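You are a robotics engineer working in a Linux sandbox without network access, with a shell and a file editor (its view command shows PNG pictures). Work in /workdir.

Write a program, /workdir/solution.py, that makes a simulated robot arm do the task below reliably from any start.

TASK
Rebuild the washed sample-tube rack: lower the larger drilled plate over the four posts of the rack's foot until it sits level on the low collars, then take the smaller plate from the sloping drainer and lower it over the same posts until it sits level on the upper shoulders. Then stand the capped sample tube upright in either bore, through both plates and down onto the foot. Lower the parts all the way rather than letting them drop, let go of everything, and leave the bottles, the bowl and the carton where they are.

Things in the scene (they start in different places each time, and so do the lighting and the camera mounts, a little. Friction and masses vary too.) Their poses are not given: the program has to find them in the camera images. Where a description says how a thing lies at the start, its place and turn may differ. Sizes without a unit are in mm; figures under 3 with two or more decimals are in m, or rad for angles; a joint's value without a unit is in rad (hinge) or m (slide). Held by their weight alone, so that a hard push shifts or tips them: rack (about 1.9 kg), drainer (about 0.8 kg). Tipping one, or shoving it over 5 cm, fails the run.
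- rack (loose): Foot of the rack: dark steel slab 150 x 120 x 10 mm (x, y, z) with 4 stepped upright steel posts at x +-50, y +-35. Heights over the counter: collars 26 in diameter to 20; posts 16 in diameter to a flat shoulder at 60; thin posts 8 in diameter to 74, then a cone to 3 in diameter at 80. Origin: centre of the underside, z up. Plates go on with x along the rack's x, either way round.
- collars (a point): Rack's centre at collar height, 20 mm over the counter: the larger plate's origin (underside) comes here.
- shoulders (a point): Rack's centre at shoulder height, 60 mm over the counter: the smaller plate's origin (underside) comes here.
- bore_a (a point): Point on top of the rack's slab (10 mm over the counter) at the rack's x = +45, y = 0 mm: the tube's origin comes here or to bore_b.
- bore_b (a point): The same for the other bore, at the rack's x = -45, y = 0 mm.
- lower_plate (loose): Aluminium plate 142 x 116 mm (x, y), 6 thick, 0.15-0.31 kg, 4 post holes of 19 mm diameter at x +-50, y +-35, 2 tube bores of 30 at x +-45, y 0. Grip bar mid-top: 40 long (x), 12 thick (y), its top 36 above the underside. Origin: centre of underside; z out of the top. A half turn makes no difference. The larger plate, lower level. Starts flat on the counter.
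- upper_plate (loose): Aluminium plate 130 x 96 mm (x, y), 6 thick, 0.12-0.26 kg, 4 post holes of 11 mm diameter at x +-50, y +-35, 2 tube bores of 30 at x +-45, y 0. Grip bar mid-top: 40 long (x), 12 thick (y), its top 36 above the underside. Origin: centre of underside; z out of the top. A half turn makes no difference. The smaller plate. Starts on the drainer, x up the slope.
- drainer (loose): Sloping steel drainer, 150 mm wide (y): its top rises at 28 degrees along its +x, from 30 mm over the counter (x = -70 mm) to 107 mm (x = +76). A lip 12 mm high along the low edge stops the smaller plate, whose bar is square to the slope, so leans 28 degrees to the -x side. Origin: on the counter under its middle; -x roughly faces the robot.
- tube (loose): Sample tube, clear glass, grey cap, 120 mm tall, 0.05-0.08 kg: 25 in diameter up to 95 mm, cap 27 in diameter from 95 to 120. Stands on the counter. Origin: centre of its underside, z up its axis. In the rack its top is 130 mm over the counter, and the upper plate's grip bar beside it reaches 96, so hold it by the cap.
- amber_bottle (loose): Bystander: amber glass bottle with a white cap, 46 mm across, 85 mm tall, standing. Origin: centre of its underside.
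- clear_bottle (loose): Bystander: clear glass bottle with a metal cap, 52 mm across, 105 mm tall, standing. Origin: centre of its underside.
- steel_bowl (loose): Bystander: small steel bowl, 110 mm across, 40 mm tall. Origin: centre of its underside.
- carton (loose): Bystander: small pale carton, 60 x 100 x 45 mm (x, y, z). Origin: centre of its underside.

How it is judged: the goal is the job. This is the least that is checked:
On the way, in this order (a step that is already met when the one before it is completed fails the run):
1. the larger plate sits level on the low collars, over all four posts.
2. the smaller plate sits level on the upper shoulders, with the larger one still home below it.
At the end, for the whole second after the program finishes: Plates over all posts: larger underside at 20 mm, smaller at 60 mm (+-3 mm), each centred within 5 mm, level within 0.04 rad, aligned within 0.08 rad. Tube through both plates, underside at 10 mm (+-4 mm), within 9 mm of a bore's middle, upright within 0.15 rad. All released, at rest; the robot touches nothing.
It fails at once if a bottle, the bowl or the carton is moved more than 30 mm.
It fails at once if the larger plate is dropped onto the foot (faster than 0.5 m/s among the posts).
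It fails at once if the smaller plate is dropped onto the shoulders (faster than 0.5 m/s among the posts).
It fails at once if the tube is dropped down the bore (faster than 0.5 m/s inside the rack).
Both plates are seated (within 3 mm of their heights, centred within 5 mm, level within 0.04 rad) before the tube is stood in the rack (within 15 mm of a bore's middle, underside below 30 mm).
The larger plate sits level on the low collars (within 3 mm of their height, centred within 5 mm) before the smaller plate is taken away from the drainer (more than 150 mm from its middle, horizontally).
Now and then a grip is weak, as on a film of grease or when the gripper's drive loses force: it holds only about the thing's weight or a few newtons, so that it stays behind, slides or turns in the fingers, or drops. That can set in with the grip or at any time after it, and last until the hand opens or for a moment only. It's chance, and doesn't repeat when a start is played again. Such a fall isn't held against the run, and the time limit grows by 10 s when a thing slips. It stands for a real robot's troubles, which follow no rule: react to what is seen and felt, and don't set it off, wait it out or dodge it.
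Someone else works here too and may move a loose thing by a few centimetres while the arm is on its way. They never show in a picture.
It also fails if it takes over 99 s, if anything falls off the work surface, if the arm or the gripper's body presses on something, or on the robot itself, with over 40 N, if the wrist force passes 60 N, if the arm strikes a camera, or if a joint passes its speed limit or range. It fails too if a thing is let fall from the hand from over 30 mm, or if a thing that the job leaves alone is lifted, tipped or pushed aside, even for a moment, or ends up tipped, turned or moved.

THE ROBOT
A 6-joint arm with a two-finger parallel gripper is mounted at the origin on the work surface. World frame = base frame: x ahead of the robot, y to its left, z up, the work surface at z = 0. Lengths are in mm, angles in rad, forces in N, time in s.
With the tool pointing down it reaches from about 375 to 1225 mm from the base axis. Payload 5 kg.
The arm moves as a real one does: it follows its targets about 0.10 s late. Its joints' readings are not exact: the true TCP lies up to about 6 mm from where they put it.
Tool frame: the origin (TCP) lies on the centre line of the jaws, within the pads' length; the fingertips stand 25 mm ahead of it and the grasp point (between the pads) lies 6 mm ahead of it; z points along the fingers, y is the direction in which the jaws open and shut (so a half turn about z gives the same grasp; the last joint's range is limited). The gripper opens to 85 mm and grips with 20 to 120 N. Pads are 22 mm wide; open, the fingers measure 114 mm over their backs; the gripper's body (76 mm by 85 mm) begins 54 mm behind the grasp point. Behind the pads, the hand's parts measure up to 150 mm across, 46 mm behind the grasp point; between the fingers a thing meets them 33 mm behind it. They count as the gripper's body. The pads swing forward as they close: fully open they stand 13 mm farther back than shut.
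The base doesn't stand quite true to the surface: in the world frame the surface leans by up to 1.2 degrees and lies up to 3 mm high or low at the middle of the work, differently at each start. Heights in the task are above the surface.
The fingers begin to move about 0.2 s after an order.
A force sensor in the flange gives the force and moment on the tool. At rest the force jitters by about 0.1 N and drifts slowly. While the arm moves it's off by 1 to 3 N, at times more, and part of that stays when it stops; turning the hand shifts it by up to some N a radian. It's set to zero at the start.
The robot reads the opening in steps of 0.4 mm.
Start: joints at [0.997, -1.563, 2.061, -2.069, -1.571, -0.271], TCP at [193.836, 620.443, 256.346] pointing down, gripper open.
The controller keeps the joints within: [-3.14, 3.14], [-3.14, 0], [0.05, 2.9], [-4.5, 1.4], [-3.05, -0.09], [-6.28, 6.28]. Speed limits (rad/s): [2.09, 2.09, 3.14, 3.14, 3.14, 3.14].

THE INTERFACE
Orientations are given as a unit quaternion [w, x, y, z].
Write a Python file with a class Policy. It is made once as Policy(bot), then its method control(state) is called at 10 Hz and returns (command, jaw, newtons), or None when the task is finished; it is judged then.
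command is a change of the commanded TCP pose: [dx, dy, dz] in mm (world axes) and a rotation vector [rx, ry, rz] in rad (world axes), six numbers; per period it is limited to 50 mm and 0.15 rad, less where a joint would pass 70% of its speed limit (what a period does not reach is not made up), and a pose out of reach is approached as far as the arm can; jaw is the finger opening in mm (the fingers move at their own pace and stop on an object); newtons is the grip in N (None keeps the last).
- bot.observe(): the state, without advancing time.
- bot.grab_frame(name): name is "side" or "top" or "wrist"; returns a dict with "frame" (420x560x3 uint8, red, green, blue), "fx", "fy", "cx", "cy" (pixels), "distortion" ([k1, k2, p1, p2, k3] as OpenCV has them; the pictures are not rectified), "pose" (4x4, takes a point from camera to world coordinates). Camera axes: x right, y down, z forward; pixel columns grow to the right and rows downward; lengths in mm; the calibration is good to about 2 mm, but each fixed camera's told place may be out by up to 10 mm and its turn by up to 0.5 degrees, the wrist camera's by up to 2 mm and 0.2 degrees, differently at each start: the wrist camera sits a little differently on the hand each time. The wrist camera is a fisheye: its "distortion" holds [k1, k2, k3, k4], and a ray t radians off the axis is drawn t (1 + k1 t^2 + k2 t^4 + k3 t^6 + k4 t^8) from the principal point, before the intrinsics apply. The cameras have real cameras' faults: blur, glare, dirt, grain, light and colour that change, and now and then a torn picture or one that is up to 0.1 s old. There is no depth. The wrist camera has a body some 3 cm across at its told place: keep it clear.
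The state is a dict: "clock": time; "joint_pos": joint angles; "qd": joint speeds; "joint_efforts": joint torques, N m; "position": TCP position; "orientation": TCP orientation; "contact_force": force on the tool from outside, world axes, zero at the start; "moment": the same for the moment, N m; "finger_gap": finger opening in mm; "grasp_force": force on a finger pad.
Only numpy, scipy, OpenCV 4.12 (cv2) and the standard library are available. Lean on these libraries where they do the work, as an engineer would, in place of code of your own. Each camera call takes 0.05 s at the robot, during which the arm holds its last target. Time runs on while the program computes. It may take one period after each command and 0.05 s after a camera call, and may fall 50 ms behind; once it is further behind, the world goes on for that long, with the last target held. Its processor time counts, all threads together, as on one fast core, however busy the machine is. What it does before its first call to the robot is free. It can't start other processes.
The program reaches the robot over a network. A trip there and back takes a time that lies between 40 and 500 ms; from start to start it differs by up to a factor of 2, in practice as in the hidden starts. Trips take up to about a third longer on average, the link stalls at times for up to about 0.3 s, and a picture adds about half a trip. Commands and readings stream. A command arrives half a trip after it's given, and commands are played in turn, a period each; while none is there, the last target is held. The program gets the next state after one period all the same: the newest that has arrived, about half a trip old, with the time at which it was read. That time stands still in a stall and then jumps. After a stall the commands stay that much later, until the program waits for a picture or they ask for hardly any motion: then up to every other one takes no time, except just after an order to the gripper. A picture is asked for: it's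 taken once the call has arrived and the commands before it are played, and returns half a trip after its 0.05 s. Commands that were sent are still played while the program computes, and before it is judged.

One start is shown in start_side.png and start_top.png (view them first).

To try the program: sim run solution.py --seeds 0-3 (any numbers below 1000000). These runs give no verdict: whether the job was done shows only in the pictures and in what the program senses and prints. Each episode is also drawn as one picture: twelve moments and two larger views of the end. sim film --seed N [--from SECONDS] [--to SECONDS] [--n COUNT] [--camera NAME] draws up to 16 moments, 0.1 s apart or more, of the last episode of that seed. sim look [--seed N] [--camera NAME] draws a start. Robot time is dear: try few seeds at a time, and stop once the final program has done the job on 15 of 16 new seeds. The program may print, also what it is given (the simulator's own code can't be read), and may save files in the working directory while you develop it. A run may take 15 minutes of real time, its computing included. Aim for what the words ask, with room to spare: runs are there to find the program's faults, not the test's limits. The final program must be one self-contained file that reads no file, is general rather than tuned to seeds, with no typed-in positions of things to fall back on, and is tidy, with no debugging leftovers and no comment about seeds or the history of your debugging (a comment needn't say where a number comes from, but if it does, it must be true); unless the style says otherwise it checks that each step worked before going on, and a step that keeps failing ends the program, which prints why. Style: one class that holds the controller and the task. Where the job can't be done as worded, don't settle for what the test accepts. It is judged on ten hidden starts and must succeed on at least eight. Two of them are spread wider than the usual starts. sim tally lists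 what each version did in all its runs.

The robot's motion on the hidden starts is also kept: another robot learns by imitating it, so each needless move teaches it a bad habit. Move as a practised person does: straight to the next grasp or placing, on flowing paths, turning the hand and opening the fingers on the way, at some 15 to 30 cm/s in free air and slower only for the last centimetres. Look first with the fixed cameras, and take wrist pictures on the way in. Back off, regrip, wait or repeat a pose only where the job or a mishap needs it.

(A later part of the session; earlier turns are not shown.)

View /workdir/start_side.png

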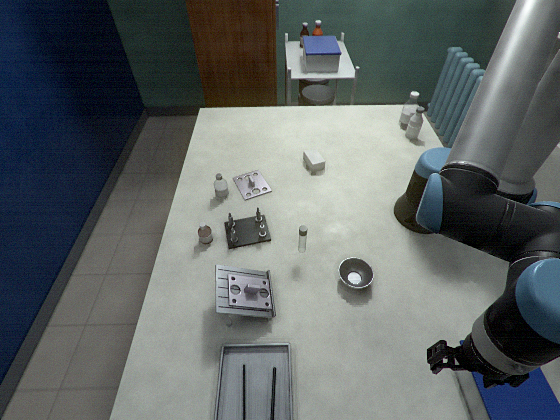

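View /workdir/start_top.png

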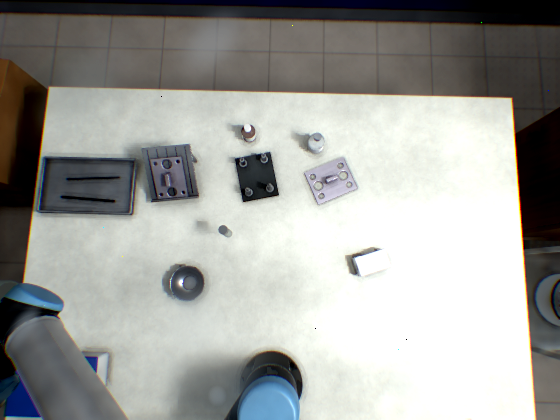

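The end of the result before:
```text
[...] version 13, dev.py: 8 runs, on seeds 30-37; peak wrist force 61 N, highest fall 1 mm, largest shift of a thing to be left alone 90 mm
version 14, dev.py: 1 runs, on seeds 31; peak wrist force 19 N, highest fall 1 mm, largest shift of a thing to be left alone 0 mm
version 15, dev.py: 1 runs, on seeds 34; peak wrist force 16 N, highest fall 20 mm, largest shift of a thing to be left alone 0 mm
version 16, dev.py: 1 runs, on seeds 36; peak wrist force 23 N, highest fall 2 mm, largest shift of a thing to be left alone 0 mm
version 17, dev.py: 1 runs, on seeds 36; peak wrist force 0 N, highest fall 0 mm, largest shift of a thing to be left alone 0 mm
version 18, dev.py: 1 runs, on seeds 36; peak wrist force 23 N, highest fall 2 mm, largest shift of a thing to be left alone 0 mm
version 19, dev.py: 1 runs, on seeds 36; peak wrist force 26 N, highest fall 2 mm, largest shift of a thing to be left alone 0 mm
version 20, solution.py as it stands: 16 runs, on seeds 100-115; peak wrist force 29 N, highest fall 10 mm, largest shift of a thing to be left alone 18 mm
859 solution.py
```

```bash
cd /workdir && ls -lt | head -40; sim tally --help 2>&1 | head; grep -il "seed 1[01][0-9]" *.log *.txt /tmp/*.log /tmp/*.txt 2>/dev/null; grep -rl "111" /tmp/bash_jobs.*/*/stdout | xargs ls -t | head
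```

```text
total 17896
drwxr-xr-x 2 agent agent    4096 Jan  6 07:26 __pycache__
-rw-r--r-- 1 agent agent 3502499 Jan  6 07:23 m.png
-rw-r--r-- 1 agent agent     468 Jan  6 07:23 ends.py
-rw-r--r-- 1 agent agent    2494 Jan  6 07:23 f2.txt
drwxr-xr-x 2 agent agent    4096 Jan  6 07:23 pics
-rw-r--r-- 1 agent agent    2596 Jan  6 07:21 f1.txt
-rw-r--r-- 1 agent agent   86734 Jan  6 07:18 allout.txt
drwxr-xr-x 2 agent agent    4096 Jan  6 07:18 logs
-rw-r--r-- 1 agent agent    2030 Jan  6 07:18 out.txt
-rw-r--r-- 1 agent agent   50102 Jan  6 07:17 dev.py
-rw-r--r-- 1 agent agent   45260 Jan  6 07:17 solution.py
-rw-r--r-- 1 agent agent     376 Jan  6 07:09 tfa.py
-rw-r--r-- 1 agent agent    4806 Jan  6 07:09 wrap.py
-rw-r--r-- 1 agent agent    1052 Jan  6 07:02 sp.py
-rw-r--r-- 1 agent agent     469 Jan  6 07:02 pk.py
-rw-r--r-- 1 agent agent   45312 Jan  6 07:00 old2.py
-rw-r--r-- 1 agent agent     293 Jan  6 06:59 tf.py
-rw-r--r-- 1 agent agent    4460 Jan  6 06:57 wrap0.py
-rw-r--r-- 1 agent agent     685 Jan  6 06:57 tl.py
-rw-r--r-- 1 agent agent     618 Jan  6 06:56 sh2.py
-rw-r--r-- 1 agent agent      93 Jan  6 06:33 f.sh
-rw-r--r-- 1 agent agent   43782 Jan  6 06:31 keep.py
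drwxr-xr-x 2 agent agent    4096 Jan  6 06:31 truth
-rw-r--r-- 1 agent agent     911 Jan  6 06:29 tsurvey.py
-rwxr-xr-x 1 agent agent     437 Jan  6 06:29 dev.sh
-rw-r--r-- 1 agent agent    1634 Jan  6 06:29 ev.py
-rw-r--r-- 1 agent agent    1719 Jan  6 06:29 show.py
-rw-r--r-- 1 agent agent   38622 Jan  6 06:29 old1.py
-rw-r--r-- 1 agent agent     305 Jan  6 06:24 tt.py
-rw-r--r-- 1 agent agent     367 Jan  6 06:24 tg.py
-rw-r--r-- 1 agent agent     273 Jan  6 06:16 tr.py
-rw-r--r-- 1 agent agent     276 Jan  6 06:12 ed.py
-rw-r--r-- 1 agent agent     855 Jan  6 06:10 tlag.py
-rw-r--r-- 1 agent agent   35467 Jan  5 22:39 p3.py
-rw-r--r-- 1 agent agent    1218 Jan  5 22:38 t2.py
-rw-r--r-- 1 agent agent     837 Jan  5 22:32 v.py
-rw-r--r-- 1 agent agent 4983149 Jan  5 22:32 m1.png
-rw-r--r-- 1 agent agent 5239426 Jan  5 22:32 m0.png
drwxr-xr-x 2 agent agent    4096 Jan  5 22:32 data
usage: sim tally [-h] [program]

positional arguments:
  program

options:
  -h, --help  show this help message and exit
f1.txt
f2.txt
__pycache__
m.png
ends.py
f2.txt
pics
f1.txt
allout.txt
logs
out.txt
dev.py
```

```bash
cd /workdir && cat f1.txt f2.txt; ls pics | tail -40; cat ends.py; sim film --help
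```

```bash
cd /workdir && sed -n 1,430p solution.py
```

```bash
cd /workdir && sed -n 431,860p solution.py
```

```text
seed 100: ran (40.93 s, 0.54 s of it while the program computed)
  peaks (forces smoothed over 0.04 s; joint_speed as a share of its limit): {'wrist_N': 20.58, 'joint_speed': 0.39}
  printed:
    The rack is rebuilt and the tube stands in it.
seed 101: ran (34.03 s, 0.57 s of it while the program computed)
  peaks (forces smoothed over 0.04 s; joint_speed as a share of its limit): {'wrist_N': 12.49, 'joint_speed': 0.33}
  printed:
    The rack is rebuilt and the tube stands in it.
seed 102: ran (38.41 s, 0.56 s of it while the program computed)
  peaks (forces smoothed over 0.04 s; joint_speed as a share of its limit): {'wrist_N': 21.56, 'joint_speed': 0.36}; upsets: ['lower_plate was moved 26 mm at 2.5 s']
  printed:
    The rack is rebuilt and the tube stands in it.
seed 103: ran (41.71 s, 0.56 s of it while the program computed)
  peaks (forces smoothed over 0.04 s; joint_speed as a share of its limit): {'wrist_N': 29.05, 'joint_speed': 0.4}; upsets: ['lower_plate was moved 18 mm at 4.6 s']
  printed:
    The rack is rebuilt and the tube stands in it.
seed 104: ran (42.68 s, 1.83 s of it while the program computed)
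  peaks (forces smoothed over 0.04 s; joint_speed as a share of its limit): {'wrist_N': 27.36, 'joint_speed': 0.34}
  printed:
    At 6.6 s: the larger plate slipped out of the fingers
    The rack is rebuilt and the tube stands in it.
seed 105: ran (37.95 s, 0.48 s of it while the program computed)
  peaks (forces smoothed over 0.04 s; joint_speed as a share of its limit): {'wrist_N': 24.45, 'joint_speed': 0.4}; upsets: ['lower_plate was moved 29 mm at 2.7 s']
  printed:
    The rack is rebuilt and the tube stands in it.
seed 106: ran (38.71 s, 0.58 s of it while the program computed)
  peaks (forces smoothed over 0.04 s; joint_speed as a share of its limit): {'wrist_N': 17.55, 'joint_speed': 0.35}
  printed:
    The rack is rebuilt and the tube stands in it.
seed 107: ran (34.93 s, 0.53 s of it while the program computed)
  peaks (forces smoothed over 0.04 s; joint_speed as a share of its limit): {'wrist_N': 13.02, 'joint_speed': 0.49}
  printed:
    The rack is rebuilt and the tube stands in it.
seed 100 drawn, picture: /workdir/pics/film_65_100.png
seed 101 drawn, picture: /workdir/pics/film_65_101.png
seed 102 drawn, picture: /workdir/pics/film_65_102.png
seed 103 drawn, picture: /workdir/pics/film_65_103.png
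seed 104 drawn, picture: /workdir/pics/film_65_104.png
seed 105 drawn, picture: /workdir/pics/film_65_105.png
seed 106 drawn, picture: /workdir/pics/film_65_106.png
seed 107 drawn, picture: /workdir/pics/film_65_107.png
8 run
seed 108: ran (34.35 s, 0.56 s of it while the program computed)
  peaks (forces smoothed over 0.04 s; joint_speed as a share of its limit): {'wrist_N': 14.61, 'joint_speed': 0.38}; upsets: ['lower_plate was moved 27 mm at 2.8 s']
  printed:
    The rack is rebuilt and the tube stands in it.
seed 109: ran (36.91 s, 0.56 s of it while the program computed)
  peaks (forces smoothed over 0.04 s; joint_speed as a share of its limit): {'wrist_N': 23.26, 'joint_speed': 0.34}
  printed:
    The rack is rebuilt and the tube stands in it.
seed 110: ran (40.11 s, 0.5 s of it while the program computed)
  peaks (forces smoothed over 0.04 s; joint_speed as a share of its limit): {'wrist_N': 22.4, 'joint_speed': 0.43}
  printed:
    The rack is rebuilt and the tube stands in it.
seed 111: ran (43.93 s, 1.82 s of it while the program computed)
  peaks (forces smoothed over 0.04 s; joint_speed as a share of its limit): {'wrist_N': 13.87, 'joint_speed': 0.5}
  printed:
    At 7.7 s: the larger plate slipped out of the fingers
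    The rack is rebuilt and the tube stands in it.
seed 112: ran (39.53 s, 0.49 s of it while the program computed)
  peaks (forces smoothed over 0.04 s; joint_speed as a share of its limit): {'wrist_N': 25.77, 'joint_speed': 0.35}
  printed:
    The rack is rebuilt and the tube stands in it.
seed 113: ran (38.21 s, 0.5 s of it while the program computed)
  peaks (forces smoothed over 0.04 s; joint_speed as a share of its limit): {'wrist_N': 23.98, 'joint_speed': 0.44}
  printed:
    The rack is rebuilt and the tube stands in it.
seed 114: ran (40.03 s, 0.47 s of it while the program computed)
  peaks (forces smoothed over 0.04 s; joint_speed as a share of its limit): {'wrist_N': 19.67, 'joint_speed': 0.43}
  printed:
    The rack is rebuilt and the tube stands in it.
seed 115: ran (36.87 s, 0.52 s of it while the program computed)
  peaks (forces smoothed over 0.04 s; joint_speed as a share of its limit): {'wrist_N': 28.04, 'joint_speed': 0.38}
  printed:
    The rack is rebuilt and the tube stands in it.
seed 108 drawn, picture: /workdir/pics/film_73_108.png
seed 109 drawn, picture: /workdir/pics/film_73_109.png
seed 110 drawn, picture: /workdir/pics/film_73_110.png
seed 111 drawn, picture: /workdir/pics/film_73_111.png
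seed 112 drawn, picture: /workdir/pics/film_73_112.png
seed 113 drawn, picture: /workdir/pics/film_73_113.png
seed 114 drawn, picture: /workdir/pics/film_73_114.png
seed 115 drawn, picture: /workdir/pics/film_73_115.png
8 run
film_51_34.png
film_51_35.png
film_51_36.png
film_51_37.png
film_52_31.png
film_53_34.png
film_54_36.png
film_56_36.png
film_57_36.png
film_65_100.png
film_65_101.png
film_65_102.png
film_65_103.png
film_65_104.png
film_65_105.png
film_65_106.png
film_65_107.png
film_73_108.png
film_73_109.png
film_73_110.png
film_73_111.png
film_73_112.png
film_73_113.png
film_73_114.png
film_73_115.png
look_1.png
look_10.png
look_11.png
look_12.png
look_2.png
look_3.png
look_4.png
look_5.png
look_6.png
look_7.png
look_8.png
look_9.png
part_0_1.png
part_1_23.png
part_2_31.png
import re,cv2,numpy as np,sys
ims=[]
for f in re.findall(r'picture: (\S+)',''.join(open(a).read() for a in sys.argv[1:])):
    im=cv2.imread(f);w=cv2.resize(im[840:990,225:375],None,fx=2,fy=2,interpolation=cv2.INTER_CUBIC);s=cv2.resize(im[505:630,975:1075],(240,300),interpolation=cv2.INTER_CUBIC)
    t=np.hstack([w,s]);cv2.putText(t,f[-7:-4],(4,18),0,.6,(0,0,255),2);ims.append(t)
cv2.imwrite('m.png',np.vstack([np.hstack(ims[i:i+4]) for i in range(0,len(ims),4)]))
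usage: sim film [-h] [--seed SEED] [--from START] [--to STOP] [--n N]
                [--camera CAMERA]

options:
  -h, --help       show this help message and exit
  --seed SEED
  --from START
  --to STOP
  --n N
  --camera CAMERA
```

```text
"""Rebuild the sample-tube rack: larger plate, smaller plate, then the tube.

The fixed cameras find the parts roughly. Wrist pictures taken on the way in are
fitted with the parts' outlines and fused in one Kalman filter, which also learns
the lean of the counter and the seat of the wrist camera. Parts are lowered by feel.
Lengths are in mm, angles in rad, forces in N; poses are 4x4 matrices.
"""
from collections import deque
from itertools import product
from types import SimpleNamespace

import cv2
import numpy as np
from scipy.linalg import block_diag
from scipy.spatial.distance import pdist
from scipy.spatial.transform import Rotation

inv, norm = np.linalg.inv, np.linalg.norm


def pose(position=(0, 0, 0), rotvec=(0, 0, 0)):
    T = np.eye(4)
    T[:3, :3] = cv2.Rodrigues(np.array(rotvec, float))[0]
    T[:3, 3] = position
    return T


def rotvec_of(T):
    return Rotation.from_matrix(T[:3, :3]).as_rotvec()


def offset(A, B):
    """Position and rotation vector of B in the frame A."""
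    D = inv(A) @ B
    return np.r_[D[:3, 3], rotvec_of(D)]


def apply(T, points):
    return points @ T[:3, :3].T + T[:3, 3]


def unit(vector):
    return vector / (norm(vector) + 1e-9)


def ring(x, y, radius, outward=1):
    """Samples (x, y, normal x, normal y) around a circle."""
    count = max(8, int(2.2 * radius))
    angle = (np.arange(count) + 0.5) * 2 * np.pi / count
    normal = np.c_[np.cos(angle), np.sin(angle)]
    return np.c_[(x, y) + radius * normal, outward * normal]


def cylinder(x, y, radius, low, high, doubt=0.6):
    return SimpleNamespace(centre=np.array([x, y]), radius=radius, low=low, high=high, doubt=doubt,
                           holes=(), rims=[ring(x, y, radius)])


def block(half_x, half_y, low, high, holes=(), doubt=0.5):
    rim = []
    for side in (1, -1):
        rim += [(side * half_x, y, side, 0) for y in np.linspace(3 - half_y, half_y - 3, half_y // 2)]
        rim += [(x, side * half_y, 0, side) for x in np.linspace(3 - half_x, half_x - 3, half_x // 2)]
    return SimpleNamespace(half=np.array([half_x, half_y]), radius=None, low=low, high=high, doubt=doubt,
                           holes=holes, rims=[np.array(rim)] + [ring(*hole, outward=-1) for hole in holes])


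def plate(half_x, half_y, hole_radius):
    holes = [(x, y, hole_radius) for x, y in POSTS] + [(45, 0, 15), (-45, 0, 15)]
    return [block(half_x, half_y, 0, 6, holes), block(20, 6, 6, 36, doubt=FAINT)]


RACK, LOWER, UPPER, TUBE = "rack", "larger plate", "smaller plate", "tube"
BOTTLE, MOUNT, COUNTER = "bottle", "camera mount", "counter"
FAINT = 3.0     # doubt, in pixels, of an edge where metal is seen against the same metal
POSTS = list(product((50, -50), (35, -35)))
SHAPES = {
    RACK: [block(75, 60, 0, 10)] + [cylinder(x, y, *step) for x, y in POSTS
                                    for step in ((13, 10, 20, 0.8), (8, 20, 60, FAINT), (4, 60, 76, FAINT))],
    LOWER: plate(71, 58, 9.5),
    UPPER: plate(65, 48, 5.5),
    TUBE: [cylinder(0, 0, 13.5, 95, 120), cylinder(0, 0, 12.5, 0, 95)],
    BOTTLE: [cylinder(0, 0, 25, 5, 65)],
}
# grip: height of the TCP in the part; width: between the jaws; seat: its place in the rack;
# ledges: heights over the seat at which it may catch; doubt: how far those heights may be out;
# entry: height over the seat from which it is lowered by feel.
PARTS = {
    LOWER: SimpleNamespace(grip=39, width=12, seat=(0, 0, 20), ledges=(41,), doubt=6.0, entry=72),
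    UPPER: SimpleNamespace(grip=38, width=12, seat=(0, 0, 60), ledges=(19,), doubt=3.0, entry=40),
    TUBE: SimpleNamespace(grip=118, width=27, seat=(-45, 0, 10), ledges=(54, 14), doubt=4.0, entry=78),
}
MIN_MATCH = {RACK: 0.2, LOWER: 0.2, UPPER: 0.25, TUBE: 0.35}
SLOTS = {name: np.arange(6 * i, 6 * i + 6) for i, name in enumerate((MOUNT, COUNTER, RACK, LOWER, UPPER, TUBE))}
UP = np.array([0.0, 0.0, 1.0])
FLIP = pose(rotvec=(np.pi, 0, 0))
ON_DRAINER = pose(62 * UP, (0, -np.radians(28), 0))
YAWS = np.arange(-np.pi / 2, np.pi / 2, np.pi / 26)
WORK_CENTRE, WORK_HALF = (600, 0, 4), (330, 600)    # the searched part of the counter; the arm reads it a little high

PERIOD, MAX_STEP, MAX_TURN = 0.1, 35.0, 0.14
SPEED, ACCELERATION, TURN_RATE = 280.0, 700.0, 1.15
WRIST, WRIST_ROOM = -264 * UP, 230.0    # the wrist in the tool frame, and how far it keeps from the base axis
NEAREST = 390.0         # a search is made from at least this far off the base axis
CLEAR_HEIGHT = 142.0    # what travels this high passes over everything on the counter
FINGERTIPS = 25.0       # ahead of the TCP
OPENING, GRIP_FORCE = 52.0, 40.0
TOUCH_FORCE, BUMP_FORCE = 3.0, 20.0
CREEP, LEAD = 1.0, 2.3  # near contact: mm a period, and mm by which the target may lead the stiff arm
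SLIDE = 12.0            # a part may hang this much lower than when it was last seen
HOME = 0.55             # below this share of its lowest ledge, only the seat can stop a part
TRIES = 5


class Policy:
    def __init__(self, bot):
        cv2.setNumThreads(1)
        self.bot = bot
        self.state = bot.observe()
        self.target = self.hand()
        self.camera_on_hand = inv(self.target) @ bot.grab_frame("wrist")["pose"]
        self.jaw, self.squeeze = 85.0, GRIP_FORCE
        self.forces = deque([self.state["contact_force"]], maxlen=8)
        self.gripped_at = 0.0
        self.held = None        # a held part's pose is kept in the tool frame
        self.stacked = {}       # seated parts, posed in the rack's frame
        self.taken_from = {}    # where each part lay when it was first gripped
        self.poses = {MOUNT: np.eye(4), COUNTER: pose(WORK_CENTRE)}
        self.cov = np.eye(6 * len(SLOTS))
        self.forget(MOUNT, (1.2, 1.2, 1.2, 0.003, 0.003, 0.003))
        self.forget(COUNTER, (0.01, 0.01, 3.5, 0.009, 0.009, 1e-5))
        self.script = self.task()

    def control(self, state):
        self.state = state
        self.forces.append(state["contact_force"])
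        before = self.target
        try:
            next(self.script)
        except StopIteration:
            return None
        except RuntimeError as reason:
            print(f"Stopped: {reason}")
            return None
        step = np.r_[self.target[:3, 3] - before[:3, 3], rotvec_of(self.target @ inv(before))]
        step /= max(1.0, norm(step[:3]) / MAX_STEP, norm(step[3:]) / MAX_TURN)
        self.target = pose(before[:3, 3] + step[:3], rotvec_of(pose(rotvec=step[3:]) @ before))
        return step, self.jaw, self.squeeze

    # ---- The task: generators that yield once a period and raise RuntimeError on a mishap

    def task(self):
        self.survey()
        for name in PARTS:
            yield from self.install(name)
        yield from self.glide(self.target @ pose(-70 * UP))
        print("The rack is rebuilt and the tube stands in it.")

    def install(self, name):
        for attempt in range(TRIES):
            try:
                if attempt and not self.held:
                    yield from self.find_again(name)
                    if self.is_seated(name):
                        self.stacked[name] = pose(PARTS[name].seat)
                        return
                if not self.held:
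                    # A fallen part may lie close to other things: the hand is kept narrow for it.
                    yield from self.pick(name, PARTS[name].width + 18 if attempt else OPENING)
                yield from self.place(name)
                return
            except RuntimeError as mishap:
                print(f"At {self.state['clock']:.1f} s: {mishap}")
        raise RuntimeError(f"the {name} could not be put in place in {TRIES} tries")

    def pick(self, name, opening):
        grasp, back, width = self.choose_grasp(name), pose(-45 * UP), PARTS[name].width
        if norm(apply(self.poses[name] @ grasp, WRIST)[:2]) < WRIST_ROOM:
            raise RuntimeError(f"the {name} lies too near the robot's base")
        self.jaw = OPENING
        yield from self.travel(self.poses[name] @ grasp @ back)
        yield from self.line_up(name, lambda: self.poses[name] @ grasp @ back)
        goal, self.jaw = self.poses[name] @ grasp, opening
        aside = norm(offset(goal, self.target)[:2])
        yield from self.glide(goal, [apply(goal, -min(25 + aside, 50) * UP)], speed=130, turn=(0, 20))
        self.jaw = 0.0
        yield
        self.track(self.picture("wrist"), name)
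        for _ in range(20):
            yield
            if self.state["grasp_force"] > 0.6 * GRIP_FORCE or self.state["finger_gap"] < width + 0.5:
                break
            if self.force_jump() @ self.target[:3, 2] < -10:    # the fingertips swing forward as they close
                self.target = self.target @ pose(-1.5 * UP)
        if abs(self.state["finger_gap"] - width) > 4:
            raise RuntimeError(f"the fingers did not close on the {name}")
        self.attach(name)

    def choose_grasp(self, name):
        """The hand's pose in the part, chosen to need little turning on the way to the rack."""
        along = self.poses[RACK][:3, 0] @ self.poses[name][:3, :3]
        turn = np.arctan2(along[1], along[0]) if name == TUBE else np.pi * (along[0] < 0)
        return pose(PARTS[name].grip * UP, turn * UP) @ FLIP

    def line_up(self, name, goal):
        """Look at a thing (and at what is held); follow it if the goal that depends on it is far off."""
        for _ in range(3):
            yield from self.pause(2 if self.held == LOWER else 1)
            view = self.picture("wrist")
            if self.held:
                self.track(view, self.held)
                self.mask_out(view, self.held, whole=self.held != TUBE)
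            if self.track(view, name):
                miss = offset(goal(), self.target)
                if norm(miss[:2]) < (25 if self.held else 35) and norm(miss[3:]) < 0.25:
                    return
                yield from self.glide(goal())
        raise RuntimeError(f"cannot make out the {name}")

    def holding_at(self, where):
        """The hand's pose that puts the held part at a given pose."""
        return where @ inv(self.poses[self.held])

    def place(self, name):
        part = PARTS[name]

        def over_seat(*shift):
            return self.holding_at(self.poses[RACK] @ pose(np.add(part.seat, shift)))

        # A plate hides the rack from straight above, so the last look is from a little short of it.
        side = np.copysign(92, offset(self.poses[RACK], self.target)[1])
        height = CLEAR_HEIGHT - part.seat[2]
        lookout = (0, 0, height - 25) if name == TUBE else (-52, side, height)
        yield from self.travel(over_seat(*lookout))
        yield from self.line_up(RACK, lambda: over_seat(*lookout))
        via = [] if name == TUBE else [over_seat(0, 0, height - 4)[:3, 3]]
        yield from self.glide(over_seat(0, 0, part.entry), via, speed=200, end_speed=80, turn=(0, 10))
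        touch = yield from self.lower(self.poses[RACK] @ pose(part.seat), part.ledges)
        before = self.poses[name]
        if touch is None or abs(touch) > part.doubt or self.squeeze > GRIP_FORCE:
            self.track(self.picture("wrist"), name)
        if self.is_seated(name):
            self.stack(name)
            yield from self.release()
        elif self.poses[name][2, 3] < before[2, 3] - 4:
            yield from self.release()
            raise RuntimeError(f"the {name} caught on the rack and slid up in the fingers")
        else:
            raise RuntimeError(f"the {name} did not reach its seat")

    def lower(self, seat, ledges):
        """Lower the held part to its seat, feeling around for the holes if it lands on a ledge.

        Returns the height over the seat at which it came to bear, or None if nothing was felt.
        """
        doubt = PARTS[self.held].doubt
        slow = [(-np.inf, SLIDE)] + [(ledge - doubt, ledge + doubt) for ledge in ledges]
        shift = offset(seat, self.target @ self.poses[self.held])[:3]
        free = np.median(self.forces, axis=0)
        angle, twist, clock = 0.0, np.zeros(3), None
        for _ in range(200):
            self.check_grip()
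            force = (self.state["contact_force"] - free) @ seat[:3, :3]
            height = offset(seat, self.world_pose(self.held))[2]
            fresh, clock = self.state["clock"] != clock, self.state["clock"]
            creeping = height - shift[2] < LEAD + 1
            touching, sideways = force[2] > TOUCH_FORCE * (1 if creeping else 2), norm(force[:2])
            wedged = sideways > max(TOUCH_FORCE, 0.8 * force[2])
            if (touching and height < HOME * min(ledges) and not wedged) or height < -9 or angle > 16:
                break
            if fresh and wedged:
                shift[:2] += 0.3 * force[:2] / sideways
            elif fresh and touching:
                before = self.spiral(angle)
                angle += 0.9 / max(norm(before), 1.2)
                shift[:2] += self.spiral(angle) - before
            if touching:
                shift[2] = height - np.clip(0.7 - 0.04 * force[2], -0.3, 0.6)
                slow.append((height - 3, height + 3))
            else:
                top = max(high for low, high in slow if height > low)
                lead = LEAD if height > doubt else 0.75 * LEAD
                step = np.clip(0.6 * (shift[2] - top), CREEP, 8.0)
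                shift[2] = max(shift[2] - step, min(top, height - lead, shift[2]))
            twist = 0.002 * min(angle, 10) * np.sin(1.7 * angle) * UP
            self.target = self.holding_at(seat @ pose(shift, twist))
            yield
        self.target = self.holding_at(seat @ pose((*shift[:2], height - 0.1), twist))
        yield
        return height if touching else None

    @staticmethod
    def spiral(angle):
        return min(0.9 * angle, 1.3 + 0.22 * angle) * np.array([np.cos(angle), np.sin(angle)])

    def is_seated(self, name):
        there = inv(self.poses[RACK]) @ self.world_pose(name)
        miss = np.r_[abs(there[:2, 3]), there[2, 3]] - np.abs(PARTS[name].seat)
        return norm(miss[:2]) < 9 and -11 < miss[2] < HOME * min(PARTS[name].ledges) and norm(there[:2, 2]) < 0.1

    def release(self):
        gap = self.state["finger_gap"]
        self.detach()
        self.jaw, self.squeeze = OPENING, GRIP_FORCE
        for _ in range(20):
            yield
            if self.state["finger_gap"] > min(gap + 4, OPENING - 2):
                return
        raise RuntimeError("the fingers do not open")

    def find_again(self, name):
        """Open the hand and look down on where the part was lost; failing that, from higher up and wider."""
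        yield from self.release()
        if name == TUBE and self.tube_in_rack() and (yield from self.feel_for_cap()):
            return
        heading = np.arctan2(self.target[1, 0], self.target[0, 0])
        near, wide = (200, 160), (300, 400)
        for height, reach in (near, near) if name == TUBE else (near, wide, near):
            outlook = self.beneath(name) @ pose(height * UP, heading * UP) @ pose((-110, 0, 0)) @ FLIP
            outlook[:2, 3] *= max(1, NEAREST / norm(outlook[:2, 3]))
            yield from self.travel(outlook)
            yield from self.pause(2)
            if self.search_fallen(self.picture("wrist"), name, reach) and reach < 200:
                return
        raise RuntimeError(f"cannot find the {name} right way up")

    def feel_for_cap(self):
        """Learn with shut fingertips whether a lost tube stands in its bore, and how deep."""
        seat = self.poses[RACK] @ pose(PARTS[TUBE].seat)
        on_cap = seat @ pose((120 + FINGERTIPS) * UP) @ FLIP
        yield from self.glide(on_cap @ pose(-24 * UP), speed=130)
        self.jaw = 0.0
        yield from self.pause(8)
        free, depth = self.state["contact_force"], -24.0
        for _ in range(80):
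            reached = offset(on_cap, self.hand())[2]
            felt = (self.state["contact_force"] - free)[2] > TOUCH_FORCE
            if felt or reached > 9:
                break
            depth = min(depth + CREEP, reached + 0.75 * LEAD)
            self.target = on_cap @ pose(depth * UP)
            yield
        self.target = on_cap @ pose((reached - 4) * UP)
        yield
        self.jaw = OPENING
        if felt:
            self.put(TUBE, inv(self.poses[COUNTER]) @ seat @ pose(-reached * UP), (4, 4, 1, 0.03, 0.03, 0.01))
        return felt

    # ---- Motion

    def hand(self):
        turn = Rotation.from_quat(self.state["orientation"], scalar_first=True)
        return pose(self.state["position"], turn.as_rotvec())

    def force_jump(self):
        return self.state["contact_force"] - np.median(self.forces, axis=0)

    def check_grip(self):
        """Stop descending if the part is gone; squeeze harder if the grip weakens."""
        name = self.held
        if name and self.state["finger_gap"] < PARTS[name].width - 6:
            self.detach()
            self.target = pose(max(self.state["position"][2] - self.target[2, 3], 0) * UP) @ self.target
            raise RuntimeError(f"the {name} slipped out of the fingers")
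        if name and self.state["clock"] > self.gripped_at + 0.25 and self.state["grasp_force"] < 0.8 * GRIP_FORCE:
            self.squeeze = 2 * GRIP_FORCE

    def pause(self, periods):
        for _ in range(periods):
            yield
            self.check_grip()

    def hang(self, hand):
        """How far the fingertips or the held part reach below the TCP."""
        if not self.held:
            return FINGERTIPS
        rim = SHAPES[self.held][0].rims[0]
        return hand[2, 3] - apply(hand @ self.poses[self.held], rim[:, :3] * (1, 1, 0))[:, 2].min()

    def travel(self, goal):
        """Draw back, cross over everything, and come down along the fingers to the goal."""
        start, end, rack = self.target[:3, 3], goal[:3, 3], self.poses[RACK]
        clear = rack[2, 3] + CLEAR_HEIGHT
        rise = clear + self.hang(self.target) - start[2]
        fall = clear + self.hang(goal) - end[2]
        on_rack = self.held and norm(start[:2] - rack[:2, 3]) < 90
        out = rack[:3, 2] if self.held else -self.target[:3, 2]
        via = [start + out * rise / out[2]] if rise > 10 else []
        if fall > 10:
            via.append(end + fall * (UP if self.held else goal[:3, 2] / goal[2, 2]))
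        yield from self.glide(goal, via, 80 if on_rack else SPEED, turn=(0.7 * max(rise, 0), 0.4 * max(fall, 0)))

    def glide(self, goal, via=(), speed=SPEED, end_speed=0.0, turn=(0, 0)):
        """Follow a path with rounded corners. The hand turns, except in the first and last `turn` mm."""
        start = self.target
        path = self.round_corners([start[:3, 3], *via, goal[:3, 3]])
        along = np.r_[0, np.cumsum(norm(np.diff(path, axis=0), axis=1) + 1e-3)]
        s, ds = np.linspace(0, along[-1], 200, retstep=True)
        rotvec = rotvec_of(inv(start) @ goal)
        first, last = np.minimum(turn, 0.4 * s[-1])
        rate = np.clip(np.minimum(s - first, s[-1] - last - s) / (0.1 * s[-1]), 1e-6, 1)
        turned = np.cumsum(rate) / rate.sum()
        limit = np.minimum(speed, TURN_RATE * rate.sum() * ds / (rate * norm(rotvec) + 1e-9))
        limit[0], limit[-1] = 0, end_speed
        v = np.sqrt((limit ** 2 + 2 * ACCELERATION * abs(s[:, None] - s)).min(axis=1))
        time = np.r_[0, np.cumsum(2 * ds / (v[1:] + v[:-1]))]
        for at in np.interp(np.linspace(0, time[-1], int(time[-1] / PERIOD) + 2)[1:], time, s):
            self.check_grip()
            if self.force_jump() @ unit(self.state["position"] - self.target[:3, 3]) > BUMP_FORCE and at > 20:
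                self.target = pose(3 * unit(self.force_jump())) @ self.hand()
                yield from self.pause(3)
                raise RuntimeError("the hand ran into something")
            self.target = start @ pose(rotvec=rotvec * np.interp(at, s, turned))
            self.target[:3, 3] = [np.interp(at, along, axis) for axis in path.T]
            yield

    def round_corners(self, points):
        """Corners are cut widely, except where a plate passes close by the standing tube."""
        path = [points[0]]
        t = np.linspace(0, 1, 16)[:, None]
        for i in range(1, len(points) - 1):
            room = norm(points[i][:2] - self.poses[TUBE][:2, 3]) - 90 if self.held in (LOWER, UPPER) else np.inf
            radius, ends = np.clip(room, 30, 70), []
            for j in (i - 1, i + 1):
                leg = points[j] - points[i]
                share = 1.0 if j in (0, len(points) - 1) else 0.5
                ends.append(leg * min(share, radius / (norm(leg) + 1e-6)))
            path.extend(points[i] + (1 - t) ** 2 * ends[0] + t ** 2 * ends[1])
        return np.array(path + [points[-1]])
```

```text

    # ---- Where things are: poses with a joint covariance, each error in the thing's own frame

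    def world_pose(self, name, hand=None):
        if name != self.held:
            return self.poses[name]
        return (self.hand() if hand is None else hand) @ self.poses[name]

    def beneath(self, name):
        """The counter's frame, shifted to lie under a thing."""
        return self.poses[COUNTER] @ pose(offset(self.poses[COUNTER], self.poses[name])[:3] * (1, 1, 0))

    def tube_in_rack(self):
        return TUBE in self.poses and norm(offset(self.poses[RACK], self.poses[TUBE])[:2]) < 65

    def forget(self, name, sigma):
        slot = SLOTS[name]
        self.cov[slot, :] = self.cov[:, slot] = 0
        self.cov[slot, slot] = np.square(sigma)

    def put(self, name, on_counter, sigma):
        """Start the estimate of a thing whose pose follows the counter's, within sigma in the counter's axes."""
        slot, R = SLOTS[name], on_counter[:3, :3].T
        axes = block_diag(R, R)
        link = np.eye(len(self.cov))
        link[slot] = 0
        link[np.ix_(slot, SLOTS[COUNTER])] = axes
        link[np.ix_(slot[:3], SLOTS[COUNTER][3:])] = R @ np.cross(np.eye(3), on_counter[:3, 3]).T
        self.cov = link @ self.cov @ link.T
        self.cov[np.ix_(slot, slot)] += axes @ np.diag(np.square(sigma)) @ axes.T
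        self.poses[name] = self.poses[COUNTER] @ on_counter

    def attach(self, name):
        """The jaws centre and square the part; its place along them and its pitch stay as they were."""
        self.taken_from.setdefault(name, self.poses[name])
        seen = inv(self.hand()) @ self.poses[name]
        pitch = np.arctan2(-seen[0, 2], -seen[2, 2])
        self.poses[name] = pose(seen[:3, 3] * (1, 0, 1), (0, pitch, 0)) @ FLIP
        self.held, self.gripped_at = name, self.state["clock"]
        self.forget(name, np.full(6, 1e-4))
        self.cov += self.play(name, (1.5, 0.3, 1.2, 0.004, 0.01, 0.003))

    def detach(self):
        if self.held:
            self.poses[self.held], self.held = self.world_pose(self.held), None

    def play(self, name, sigma):
        """Covariance of a shift and turn: about the grip if the thing is held, else in the counter's axes."""
        if name == self.held:
            axes = np.eye(6)
            axes[:3, 3:] = np.cross(np.eye(3), (12 - PARTS[name].grip) * UP).T
        else:
            axes = block_diag(*[self.poses[name][:3, :3].T @ self.poses[COUNTER][:3, :3]] * 2)
        cov = np.zeros_like(self.cov)
        cov[np.ix_(SLOTS[name], SLOTS[name])] = axes @ np.diag(np.square(sigma)) @ axes.T
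        return cov

    def stack(self, name):
        """A seated part tells where the rack is, and from now on is part of its outline."""
        seat = pose(PARTS[name].seat)
        miss = offset(self.poses[RACK] @ seat, self.world_pose(name))[:3]
        H = np.zeros((3, len(self.cov)))
        H[:, SLOTS[RACK]] = np.c_[np.eye(3), np.cross(np.eye(3), seat[:3, 3]).T]
        H[:, SLOTS[name][:3]] = -np.eye(3)
        gain = self.cov @ H.T @ inv(H @ self.cov @ H.T + np.diag([0.8, 0.8, 0.2]) ** 2)
        self.poses, self.cov = self.corrected(self.poses, gain @ miss), self.cov - gain @ H @ self.cov
        self.stacked[name] = seat @ pose(np.clip(miss - H @ gain @ miss, -1.2, 1.2) * (1, 1, 0))

    @staticmethod
    def corrected(poses, change):
        return {name: T @ pose(*change[SLOTS[name]].reshape(2, 3)) for name, T in poses.items()}

    # ---- Finding things in pictures

    def survey(self):
        """Find the rack and the three parts with the fixed cameras."""
        top, side = self.picture("top"), self.picture("side")
        area = self.area(self.poses[COUNTER], WORK_HALF, 3.5)

        def both(name, rest):
            # The two cameras disagree by a centimetre or two.
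            return self.sweep(top, name, rest, area) + cv2.dilate(self.sweep(side, name, rest, area), np.ones((13, 13)))

        shade = self.sample(top.grey, self.area_pixels(top, area, 10))[area.inner]
        hints = {RACK: 0.6 * np.clip(1 - cv2.blur(shade, (25, 25)) / (cv2.blur(shade, (81, 81)) + 1), -0.3, 0.3),
                 TUBE: -0.7 * cv2.dilate(both(BOTTLE, np.eye(4)), np.ones((5, 5)))}
        flat = [pose(rotvec=yaw * UP) for yaw in YAWS]
        rests = {RACK: flat, LOWER: flat, UPPER: [turn @ ON_DRAINER for turn in flat], TUBE: [np.eye(4)]}
        options = [self.peaks([both(name, rest) + hints.get(name, 0) for rest in rests[name]], rests[name], area, 4)
                   for name in rests]
        best = max(product(*options), key=lambda choice: sum(score for score, _ in choice)
                   - np.sum(pdist([where[:2, 3] for _, where in choice]) < 90))
        for name, (_, where) in zip(rests, best):
            height, tilt = (3, 0.03) if name == UPPER else (0.7, 0.002)
            self.put(name, where, (12, 12, height, tilt, tilt, 0.08))

    @staticmethod
    def peaks(scores, rests, area, count):
        """The best few separate places in a stack of sweeps, as (score, pose in the area's frame)."""
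        score, which = np.max(scores, axis=0), np.argmax(scores, axis=0)
        found = []
        for _ in range(count):
            row, column = np.unravel_index(score.argmax(), score.shape)
            found.append((score[row, column], pose(area.cells[row, column]) @ rests[which[row, column]]))
            cv2.circle(score, (int(column), int(row)), int(60 / area.step), -9, -1)
        return found

    def track(self, view, name):
        """Update a thing's pose from a wrist picture, allowing that it was moved or has slipped."""
        if name == self.held:
            drift = (0.2, 0.05, 0.2, 0.001, 0.003, 0.001)
            upset = (0.2, 0.05, 8, 0.001, 0.003, 0.001) if name == TUBE else (8, 0.3, 8, 0.004, 0.2, 0.003)
            found = self.search_in_hand(view, name)
        else:
            drift, upset = (0.5, 0.5, 0.3, 0.001, 0.001, 0.002), (30, 30, 0.5, 0.002, 0.002, 0.2)
            found = self.search_nearby(view, name)
        fit = self.fit(view, name, found, self.cov + self.play(name, upset))
        stayed = self.fit(view, name, self.poses[name], self.cov + self.play(name, drift))
        well_known = np.diag(self.cov)[SLOTS[name][:3]].max() < 6 ** 2
        if stayed.match * (1.12 if well_known else 0.9) > fit.match:
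            fit = stayed
        return self.accept(name, fit)

    def accept(self, name, fit):
        if fit.match > MIN_MATCH[name]:
            self.poses, self.cov = fit.poses, fit.cov
        return fit.match > MIN_MATCH[name]

    def search_nearby(self, view, name):
        area = self.area(self.beneath(name), (70, 70), 2.0)
        yaws = [0] if name == TUBE else np.linspace(-0.42, 0.42, 15)
        rests = [pose(rotvec=yaw * UP) @ inv(area.frame) @ self.poses[name] for yaw in yaws]
        return area.frame @ self.peaks([self.sweep(view, name, rest, area) for rest in rests], rests, area, 1)[0][1]

    def search_fallen(self, view, name, reach):
        """Look for a part that came to rest right way up, ignoring the edges of the other things."""
        area = self.area(self.beneath(name), (reach, reach), 2 + reach / 200)
        self.mask_out(view, RACK)
        for other in PARTS.keys() - self.stacked.keys() - {name}:
            self.mask_out(view, other, whole=True)
        part, to_counter = PARTS[name], inv(self.poses[COUNTER])
        guesses = [(self.poses[RACK] @ pose(part.seat + height * UP), (2, 2, 1, 0.02, 0.02, 0.02), 1.0)
                   for height in (0, *part.ledges) if name != TUBE]
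        source = self.taken_from.get(name, self.poses[name])
        for rests, (height, tilt), credit in self.ways_to_rest(name, propped=reach < 200):
            found = self.peaks([self.sweep(view, name, rest, area) for rest in rests], rests, area, 2)
            guesses += [(area.frame @ where, (5, 5, height, tilt, tilt, 0.1), credit) for _, where in found]
        before, fits = (dict(self.poses), self.cov), []
        for where, sigma, credit in guesses:
            self.put(name, to_counter @ where, sigma)
            fit = self.fit(view, name, self.poses[name], self.cov)
            if norm(where[:3, 3] - source[:3, 3]) < 45 and norm(where[:3, 2] - source[:3, 2]) < 0.05:
                credit = 1.4    # it fell back where it came from
            if fit.match > MIN_MATCH[name]:
                fits.append((credit * (fit.match - 0.1) * fit.share ** 0.5, fit))
        self.poses, self.cov = before
        return bool(fits) and self.accept(name, max(fits, key=lambda entry: entry[0])[1])

    def ways_to_rest(self, name, propped):
        """Families of poses over a spot, each with its doubt in height and tilt and the credit it is given."""
        if name == TUBE:
            return [([np.eye(4)], (0.7, 0.002), 1.0)]
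        turns = [pose(rotvec=yaw * UP) for yaw in YAWS]
        drainer = offset(self.poses[COUNTER], self.taken_from.get(UPPER, self.poses[UPPER]))
        ways = [(turns, (1.5, 0.005), 1.4),
                ([pose(drainer[2] * UP, drainer[3:]) @ turn for turn in turns], (2, 0.02), 0.85),
                ([pose(80 * UP) @ turn for turn in turns], (5, 0.1), 0.9)]
        for tilt, toward in product((0.25, 0.5, 0.75) if propped else (), np.arange(0, 6.2, np.pi / 5)):
            lean = tilt * np.array([np.cos(toward), np.sin(toward), 0])
            ways.append(([pose(height * UP, lean) @ turn for height in (70 * np.sin(tilt), 68) for turn in turns[::2]],
                         (10, 0.15), 0.85))
        return ways

    def search_in_hand(self, view, name):
        """A plate may have slid and swung between the pads; the tube hangs plumb and can only have slid."""
        pivot = pose(12 * UP)
        across, pitches = ([0], [0]) if name == TUBE else (np.arange(-10, 11, 2), np.linspace(-0.56, 0.56, 17))
        along = np.arange(-28, 22, 1.5) if name == TUBE else np.arange(-15, 22, 3)
        shifts = np.array(list(product(across, [0], along)), np.float32)
        seen_from = inv(self.camera_pose(view)) @ view.hand
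        best = []
        for pitch in pitches:
            turned = pivot @ pose(rotvec=(0, pitch, 0)) @ inv(pivot) @ self.poses[name]
            relative = seen_from @ turned
            edges = self.outline(name, inv(relative)[:3, 3])
            edges = edges[self.shown(view, self.project(view, apply(relative, edges[None, :, :3])))[0]]
            scores = self.match(view, edges[::1 + len(edges) // 60], relative, shifts @ seen_from[:3, :3].T)
            best.append((scores.max(), pose(shifts[scores.argmax()]) @ turned))
        return max(best, key=lambda entry: entry[0])[1]

    def fit(self, view, name, start, cov):
        """Iterated Kalman update that draws the thing's outline onto the picture's edges."""
        first = inv(self.camera_pose(view)) @ (view.hand @ start if name == self.held else start)
        edges = self.visible_outline(name, inv(first)[:3, 3])
        shown = self.shown(view, self.project(view, apply(first, edges[None, :, :3])))[0]
        edges = edges[shown]
        if len(edges) < 8:
            return SimpleNamespace(match=0.0)
        slot = np.r_[SLOTS[MOUNT], SLOTS[name]]
        prior = cov[np.ix_(slot, slot)]
        # Unknowns: mount, thing, and in pixels: glare that eats into dark areas, and a bias per stretch of edge.
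        numbers, examples = np.unique(edges[:, 6], return_index=True)
        stretches, distinct = edges[:, 6:7] == numbers, edges[:, 7] < FAINT
        doubts = edges[examples, 7] * (1 if name in (RACK, self.held) else 2)
        information = block_diag(inv(prior), np.diag(np.r_[0.6, doubts] ** -2))
        x = np.zeros(len(information))

        def relative_pose():
            return inv(pose(x[:3], x[3:6])) @ first @ pose(x[6:9], x[9:12])

        for reach in (4.0, 4.0, 3.0, 2.0, 1.5, 1.5):
            relative, fine = relative_pose(), reach < 3
            seen, pixels, normals = self.draw(view, edges, relative)
            miss, contrast = self.nearest_edges(view, pixels, normals, reach)
            slope = np.stack([((self.project(view, seen + axis) - pixels) * normals).sum(1) for axis in np.eye(3)], 1)
            own = slope @ relative[:3, :3]
            J = np.c_[-slope, -np.cross(seen, slope), own, np.cross(edges[:, :3], own),
                      np.tanh(contrast / 20), stretches * fine]
            J[:, 11] *= name != TUBE    # a turn about the tube's axis does not show
            miss = miss - J[:, 12:] @ x[12:]
            trust = 4 * contrast ** 2 / (contrast ** 2 + 60) * (fine | distinct)
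            step = np.zeros_like(x)
            for width in (reach, 0.4 * reach):
                weight = trust / (1 + ((miss - J @ step) / width) ** 2)
                total = information + J.T @ (J * weight[:, None])
                step = np.linalg.solve(total, J.T @ (weight * miss) - information @ x)
            x += step
        gain = cov[:, slot] @ inv(prior)
        match = self.match(view, edges[distinct], relative_pose())[0]
        if name == TUBE:    # any two parallel edges pass for the glass, so the cap has to agree by itself
            match = min(match, self.match(view, edges[edges[:, 6] < 100], relative_pose())[0])
        return SimpleNamespace(poses=self.corrected({**self.poses, name: start}, gain @ x[:12]),
                               cov=cov - gain @ (prior - inv(total)[:12, :12]) @ gain.T,
                               match=match, share=shown.mean())

    # ---- Outlines: rows of point (3), tangent (3), number of the stretch of edge, and its doubt in pixels

    def solids(self, name):
        """The thing's solids, each with its shift."""
        if name == TUBE and (self.held == TUBE or self.tube_in_rack()):
            return [(SHAPES[TUBE][0], np.zeros(3))]     # the glass cannot be told from the rack behind it
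        members = {name: np.eye(4), **(self.stacked if name == RACK else {})}
        return [(solid, T[:3, 3]) for member, T in members.items() for solid in SHAPES[member]]

    def outline(self, name, eye):
        """The silhouettes of a thing's solids, seen from a point in its frame."""
        rows = []
        for number, (solid, shift) in enumerate(self.solids(name)):
            local = eye - shift
            near, far = (solid.low, solid.high) if local[2] > solid.low else (solid.high, solid.low)
            pieces = []
            for index, rim in enumerate(solid.rims):
                facing = ((local[:2] - rim[:, :2]) * rim[:, 2:]).sum(1) > 0
                edges = np.zeros((len(rim), 8))
                edges[:, :2], edges[:, 2] = rim[:, :2], np.where(facing, near, far)
                edges[:, 3], edges[:, 4] = -rim[:, 3], rim[:, 2]
                edges[:, 6] = 4 * index + np.round(np.arctan2(rim[:, 3], rim[:, 2]) * 2 / np.pi) % 4
                pieces.append(edges)
            if solid.radius:
                toward, length = local[:2] - solid.centre, solid.high - solid.low
                count = int(length / 4 * norm(toward) / norm(local - (*solid.centre, solid.high)))
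                for side in (1, -1):
                    edges = np.zeros((count, 8))
                    edges[:, :2] = solid.centre + side * solid.radius * unit(toward)[::-1] * (-1, 1)
                    edges[:, 2] = solid.low + (np.arange(count) + 0.5) * length / max(count, 1)
                    edges[:, 5:7] = 1, 50 + side
                    pieces.append(edges)
            rows.append(np.vstack(pieces) + (*shift, 0, 0, 0, 100 * number, solid.doubt))
        return np.vstack(rows)

    def visible_outline(self, name, eye):
        edges = self.outline(name, eye)
        hidden = np.zeros(len(edges), bool)
        for number, (solid, shift) in enumerate(self.solids(name)):
            hidden |= self.behind_solid(solid, edges[:, :3] - shift, eye - shift) & (edges[:, 6] // 100 != number)
        return edges[~hidden]

    @staticmethod
    def behind_solid(solid, points, eye, margin=0.5):
        heights = np.linspace(solid.low, solid.high, 2 + (solid.high - solid.low) // 8)[:, None]
        share = (heights - points[:, 2]) / (eye[2] - points[:, 2])
        x, y = (points[:, i] + share * (eye[i] - points[:, i]) for i in (0, 1))
        if solid.radius:
            inside = np.hypot(x - solid.centre[0], y - solid.centre[1]) < solid.radius + margin
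        else:
            inside = (abs(x) < solid.half[0] + margin) & (abs(y) < solid.half[1] + margin)
        for hole_x, hole_y, radius in solid.holes:
            inside &= (x - hole_x) ** 2 + (y - hole_y) ** 2 > (radius - margin) ** 2
        return (inside & (share > 1e-4) & (share < 1)).any(axis=0)

    # ---- Pictures

    def picture(self, camera):
        view = SimpleNamespace(**self.bot.grab_frame(camera), on_wrist=camera == "wrist")
        view.grey = cv2.cvtColor(view.frame.astype(np.float32), cv2.COLOR_RGB2GRAY)
        view.usable = np.ones(view.grey.shape, np.uint8)
        if view.on_wrist:
            view.hand = view.pose @ inv(self.camera_on_hand)
            view.light = 150 * (view.grey / (view.grey[100:220, 180:380].mean() + 1)) ** 2
            view.directions = cv2.merge(self.edge_directions(view.grey, 0.8))
            self.mask_gripper(view)
        return view

    def mask_gripper(self, view):
        """Rule out the pixels of a wrist picture that show the fingers, the hand or the lens's rim."""
        v, u = np.ogrid[:view.grey.shape[0], :view.grey.shape[1]]
        aside = abs(u - 291 - 0.1 * np.clip(v - 226, 0, 50)) - 0.5 * self.state["finger_gap"]
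        fingers = (v > 226) & (aside > -3.5) & (aside < np.where(v > 245, 125, 26))
        view.usable[fingers | ((v > 274) & (aside < 135)) | ((u - view.cx) ** 2 + (v - view.cy) ** 2 > 260 ** 2)] = 0

    def mask_out(self, view, name, whole=False):
        """Rule out the pixels on a known thing's edges, or all that it covers."""
        relative = inv(self.camera_pose(view)) @ self.world_pose(name, view.hand)
        pixels = np.int32(self.draw(view, self.visible_outline(name, inv(relative)[:3, 3]), relative)[1].round())
        if whole:
            hull = cv2.convexHull(pixels)
            cv2.polylines(cv2.fillConvexPoly(view.usable, hull, 0), [hull], True, 0, 7)
        for pixel in pixels.tolist():
            cv2.circle(view.usable, pixel, 2, 0, -1)

    @staticmethod
    def shown(view, pixels):
        return cv2.remap(view.usable, pixels.astype(np.float32), None, cv2.INTER_NEAREST) > 0

    @staticmethod
    def project(view, seen):
        """Pixels of points given in the camera's frame."""
        x, y, z, k = seen[..., 0], seen[..., 1], seen[..., 2], [float(term) for term in view.distortion]
        radius = np.sqrt(x * x + y * y) + 1e-6
        if view.on_wrist:
            angle = np.arctan2(radius, z)
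            q = angle * angle
            scale = angle * (1 + q * (k[0] + q * (k[1] + q * (k[2] + q * k[3])))) / radius
        else:
            q = np.minimum((radius / z) ** 2, 1.5)
            scale = (1 + q * (k[0] + q * (k[1] + q * k[4]))) / z
        return np.stack([view.fx * scale * x + view.cx, view.fy * scale * y + view.cy], axis=-1)

    @staticmethod
    def sample(image, pixels, method=cv2.INTER_LINEAR):
        return cv2.remap(image, pixels.astype(np.float32), None, method, borderMode=cv2.BORDER_REPLICATE)

    @staticmethod
    def edge_directions(grey, blur):
        """Cosine and sine of twice the gradient's angle, faded where the gradient is weak."""
        smooth = cv2.GaussianBlur(24 * np.sqrt(grey + 10), (0, 0), blur)
        gx, gy = cv2.Sobel(smooth, -1, 1, 0, scale=1 / 8), cv2.Sobel(smooth, -1, 0, 1, scale=1 / 8)
        energy = gx * gx + gy * gy
        scale = energy + 0.5 * cv2.blur(energy, (5, 5)) + 4
        return [cv2.GaussianBlur(term / scale, (0, 0), 0.6) for term in (gx * gx - gy * gy, 2 * gx * gy)]

    def draw(self, view, edges, relative):
        """An outline's points in the camera's frame, their pixels, and its normals in the picture."""
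        seen = apply(relative, edges[:, :3])
        pixels = self.project(view, seen)
        along = self.project(view, seen + 0.1 * edges[:, 3:6] @ relative[:3, :3].T) - pixels
        return seen, pixels, along[:, ::-1] * (-1, 1) / (norm(along, axis=1, keepdims=True) + 1e-9)

    def match(self, view, edges, relative, shifts=np.zeros((1, 3))):
        """How well an outline agrees with a wrist picture, for each shift in the camera's frame."""
        if len(edges) < 8:
            return np.zeros(len(shifts))
        seen, _, normals = self.draw(view, edges, relative)
        doubled = np.c_[normals[:, 0] ** 2 - normals[:, 1] ** 2, 2 * normals.prod(axis=1)]
        pixels = self.project(view, (seen + shifts[:, None]).astype(np.float32))
        agreement = np.einsum("ijk,jk->ij", self.sample(view.directions, pixels), doubled)
        return (agreement * self.shown(view, pixels)).mean(axis=1)

    def nearest_edges(self, view, pixels, normals, reach):
        """Distance along each normal to the most likely edge, and that edge's signed gradient."""
        steps = np.arange(-7, 7.1, 0.5)
        across = pixels[:, None] + steps[:, None] * normals[:, None]
        along = (normals[:, ::-1] * (1, -1))[:, None]
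        profile = sum(self.sample(view.light, across + k * along, cv2.INTER_CUBIC) for k in (-1, 0, 1)) / 3
        gradient = 2 * np.gradient(cv2.GaussianBlur(profile, (7, 1), 1.1), axis=1)
        size = abs(gradient)
        left, middle, right = size[:, :-2], size[:, 1:-1], size[:, 2:]
        merit = middle * ((middle >= left) & (middle > right)) * np.exp(-0.5 * (steps[1:-1] / reach) ** 2)
        best = np.arange(len(pixels)), merit.argmax(axis=1)
        peak = 0.25 * (right - left)[best] / np.maximum((2 * middle - left - right)[best], 1e-3)
        miss = steps[1:-1][best[1]] + np.clip(peak, -0.25, 0.25)
        return miss, gradient[:, 1:-1][best] * (abs(miss) < 1.7 * reach) * (merit[best] > 0)

    @staticmethod
    def area(frame, half, step):
        """A grid of places to try in a frame's xy plane, with a border wide enough for any outline."""
        border = int(150 / step)
        xs, ys = (step * np.arange(-int(h / step) - border, int(h / step) + border + 1) for h in half)
        grid = np.stack(np.broadcast_arrays(xs, ys[:, None], 0.0), axis=-1).astype(np.float32)
        inner = (slice(border, -border),) * 2
        return SimpleNamespace(frame=frame, step=step, border=border, grid=grid, inner=inner,
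                               cells=grid[inner], layers={})

    def camera_pose(self, view):
        return view.pose @ self.poses[MOUNT] if view.on_wrist else view.pose

    def area_pixels(self, view, area, height):
        relative = inv(self.camera_pose(view)) @ area.frame @ pose(height * UP)
        return self.project(view, cv2.transform(area.grid, relative[:3]))

    def layer(self, view, area, height):
        """Edge directions of the picture, laid out on the area at a given height."""
        key = id(view), height
        if key not in area.layers:
            pixels = self.area_pixels(view, area, height)
            shown = self.shown(view, pixels)
            area.layers[key] = [term * shown for term in self.edge_directions(self.sample(view.grey, pixels), 0.6)]
        return area.layers[key]

    def sweep(self, view, name, rest, area):
        """How well the thing, posed as `rest` over each cell of the area, agrees with the picture."""
        eye = (inv(area.frame) @ self.camera_pose(view))[:3, 3]
        edges = self.outline(name, apply(inv(rest), eye))
        edges = edges[(edges[:, 7] < FAINT) | (not view.on_wrist)]
        edges = edges[::1 + len(edges) // 110]
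        points, tangents = apply(rest, edges[:, :3]), edges[:, 3:6] @ rest[:3, :3].T
        rays = (eye - points) / (eye[2] - points[:, 2:])
        heights = 4 * area.step * np.round((points[:, 2] - 5) / (4 * area.step)) + 5
        points = points + rays * (heights - points[:, 2])[:, None]
        tangents = tangents - rays * tangents[:, 2:]
        doubled = 2 * np.arctan2(tangents[:, 0], -tangents[:, 1])
        corners = np.clip(np.round(points[:, :2] / area.step).astype(int) + area.border, 0, 2 * area.border)
        rows, columns = area.cells.shape[:2]
        score = np.zeros((rows, columns), np.float32)
        weights = np.c_[np.cos(doubled), np.sin(doubled)] / len(edges)
        for (column, row), height, pair in zip(corners.tolist(), heights.tolist(), weights.tolist()):
            for term, weight in zip(self.layer(view, area, height), pair):
                cv2.scaleAdd(term[row:row + rows, column:column + columns], weight, score, score)
        return score
```

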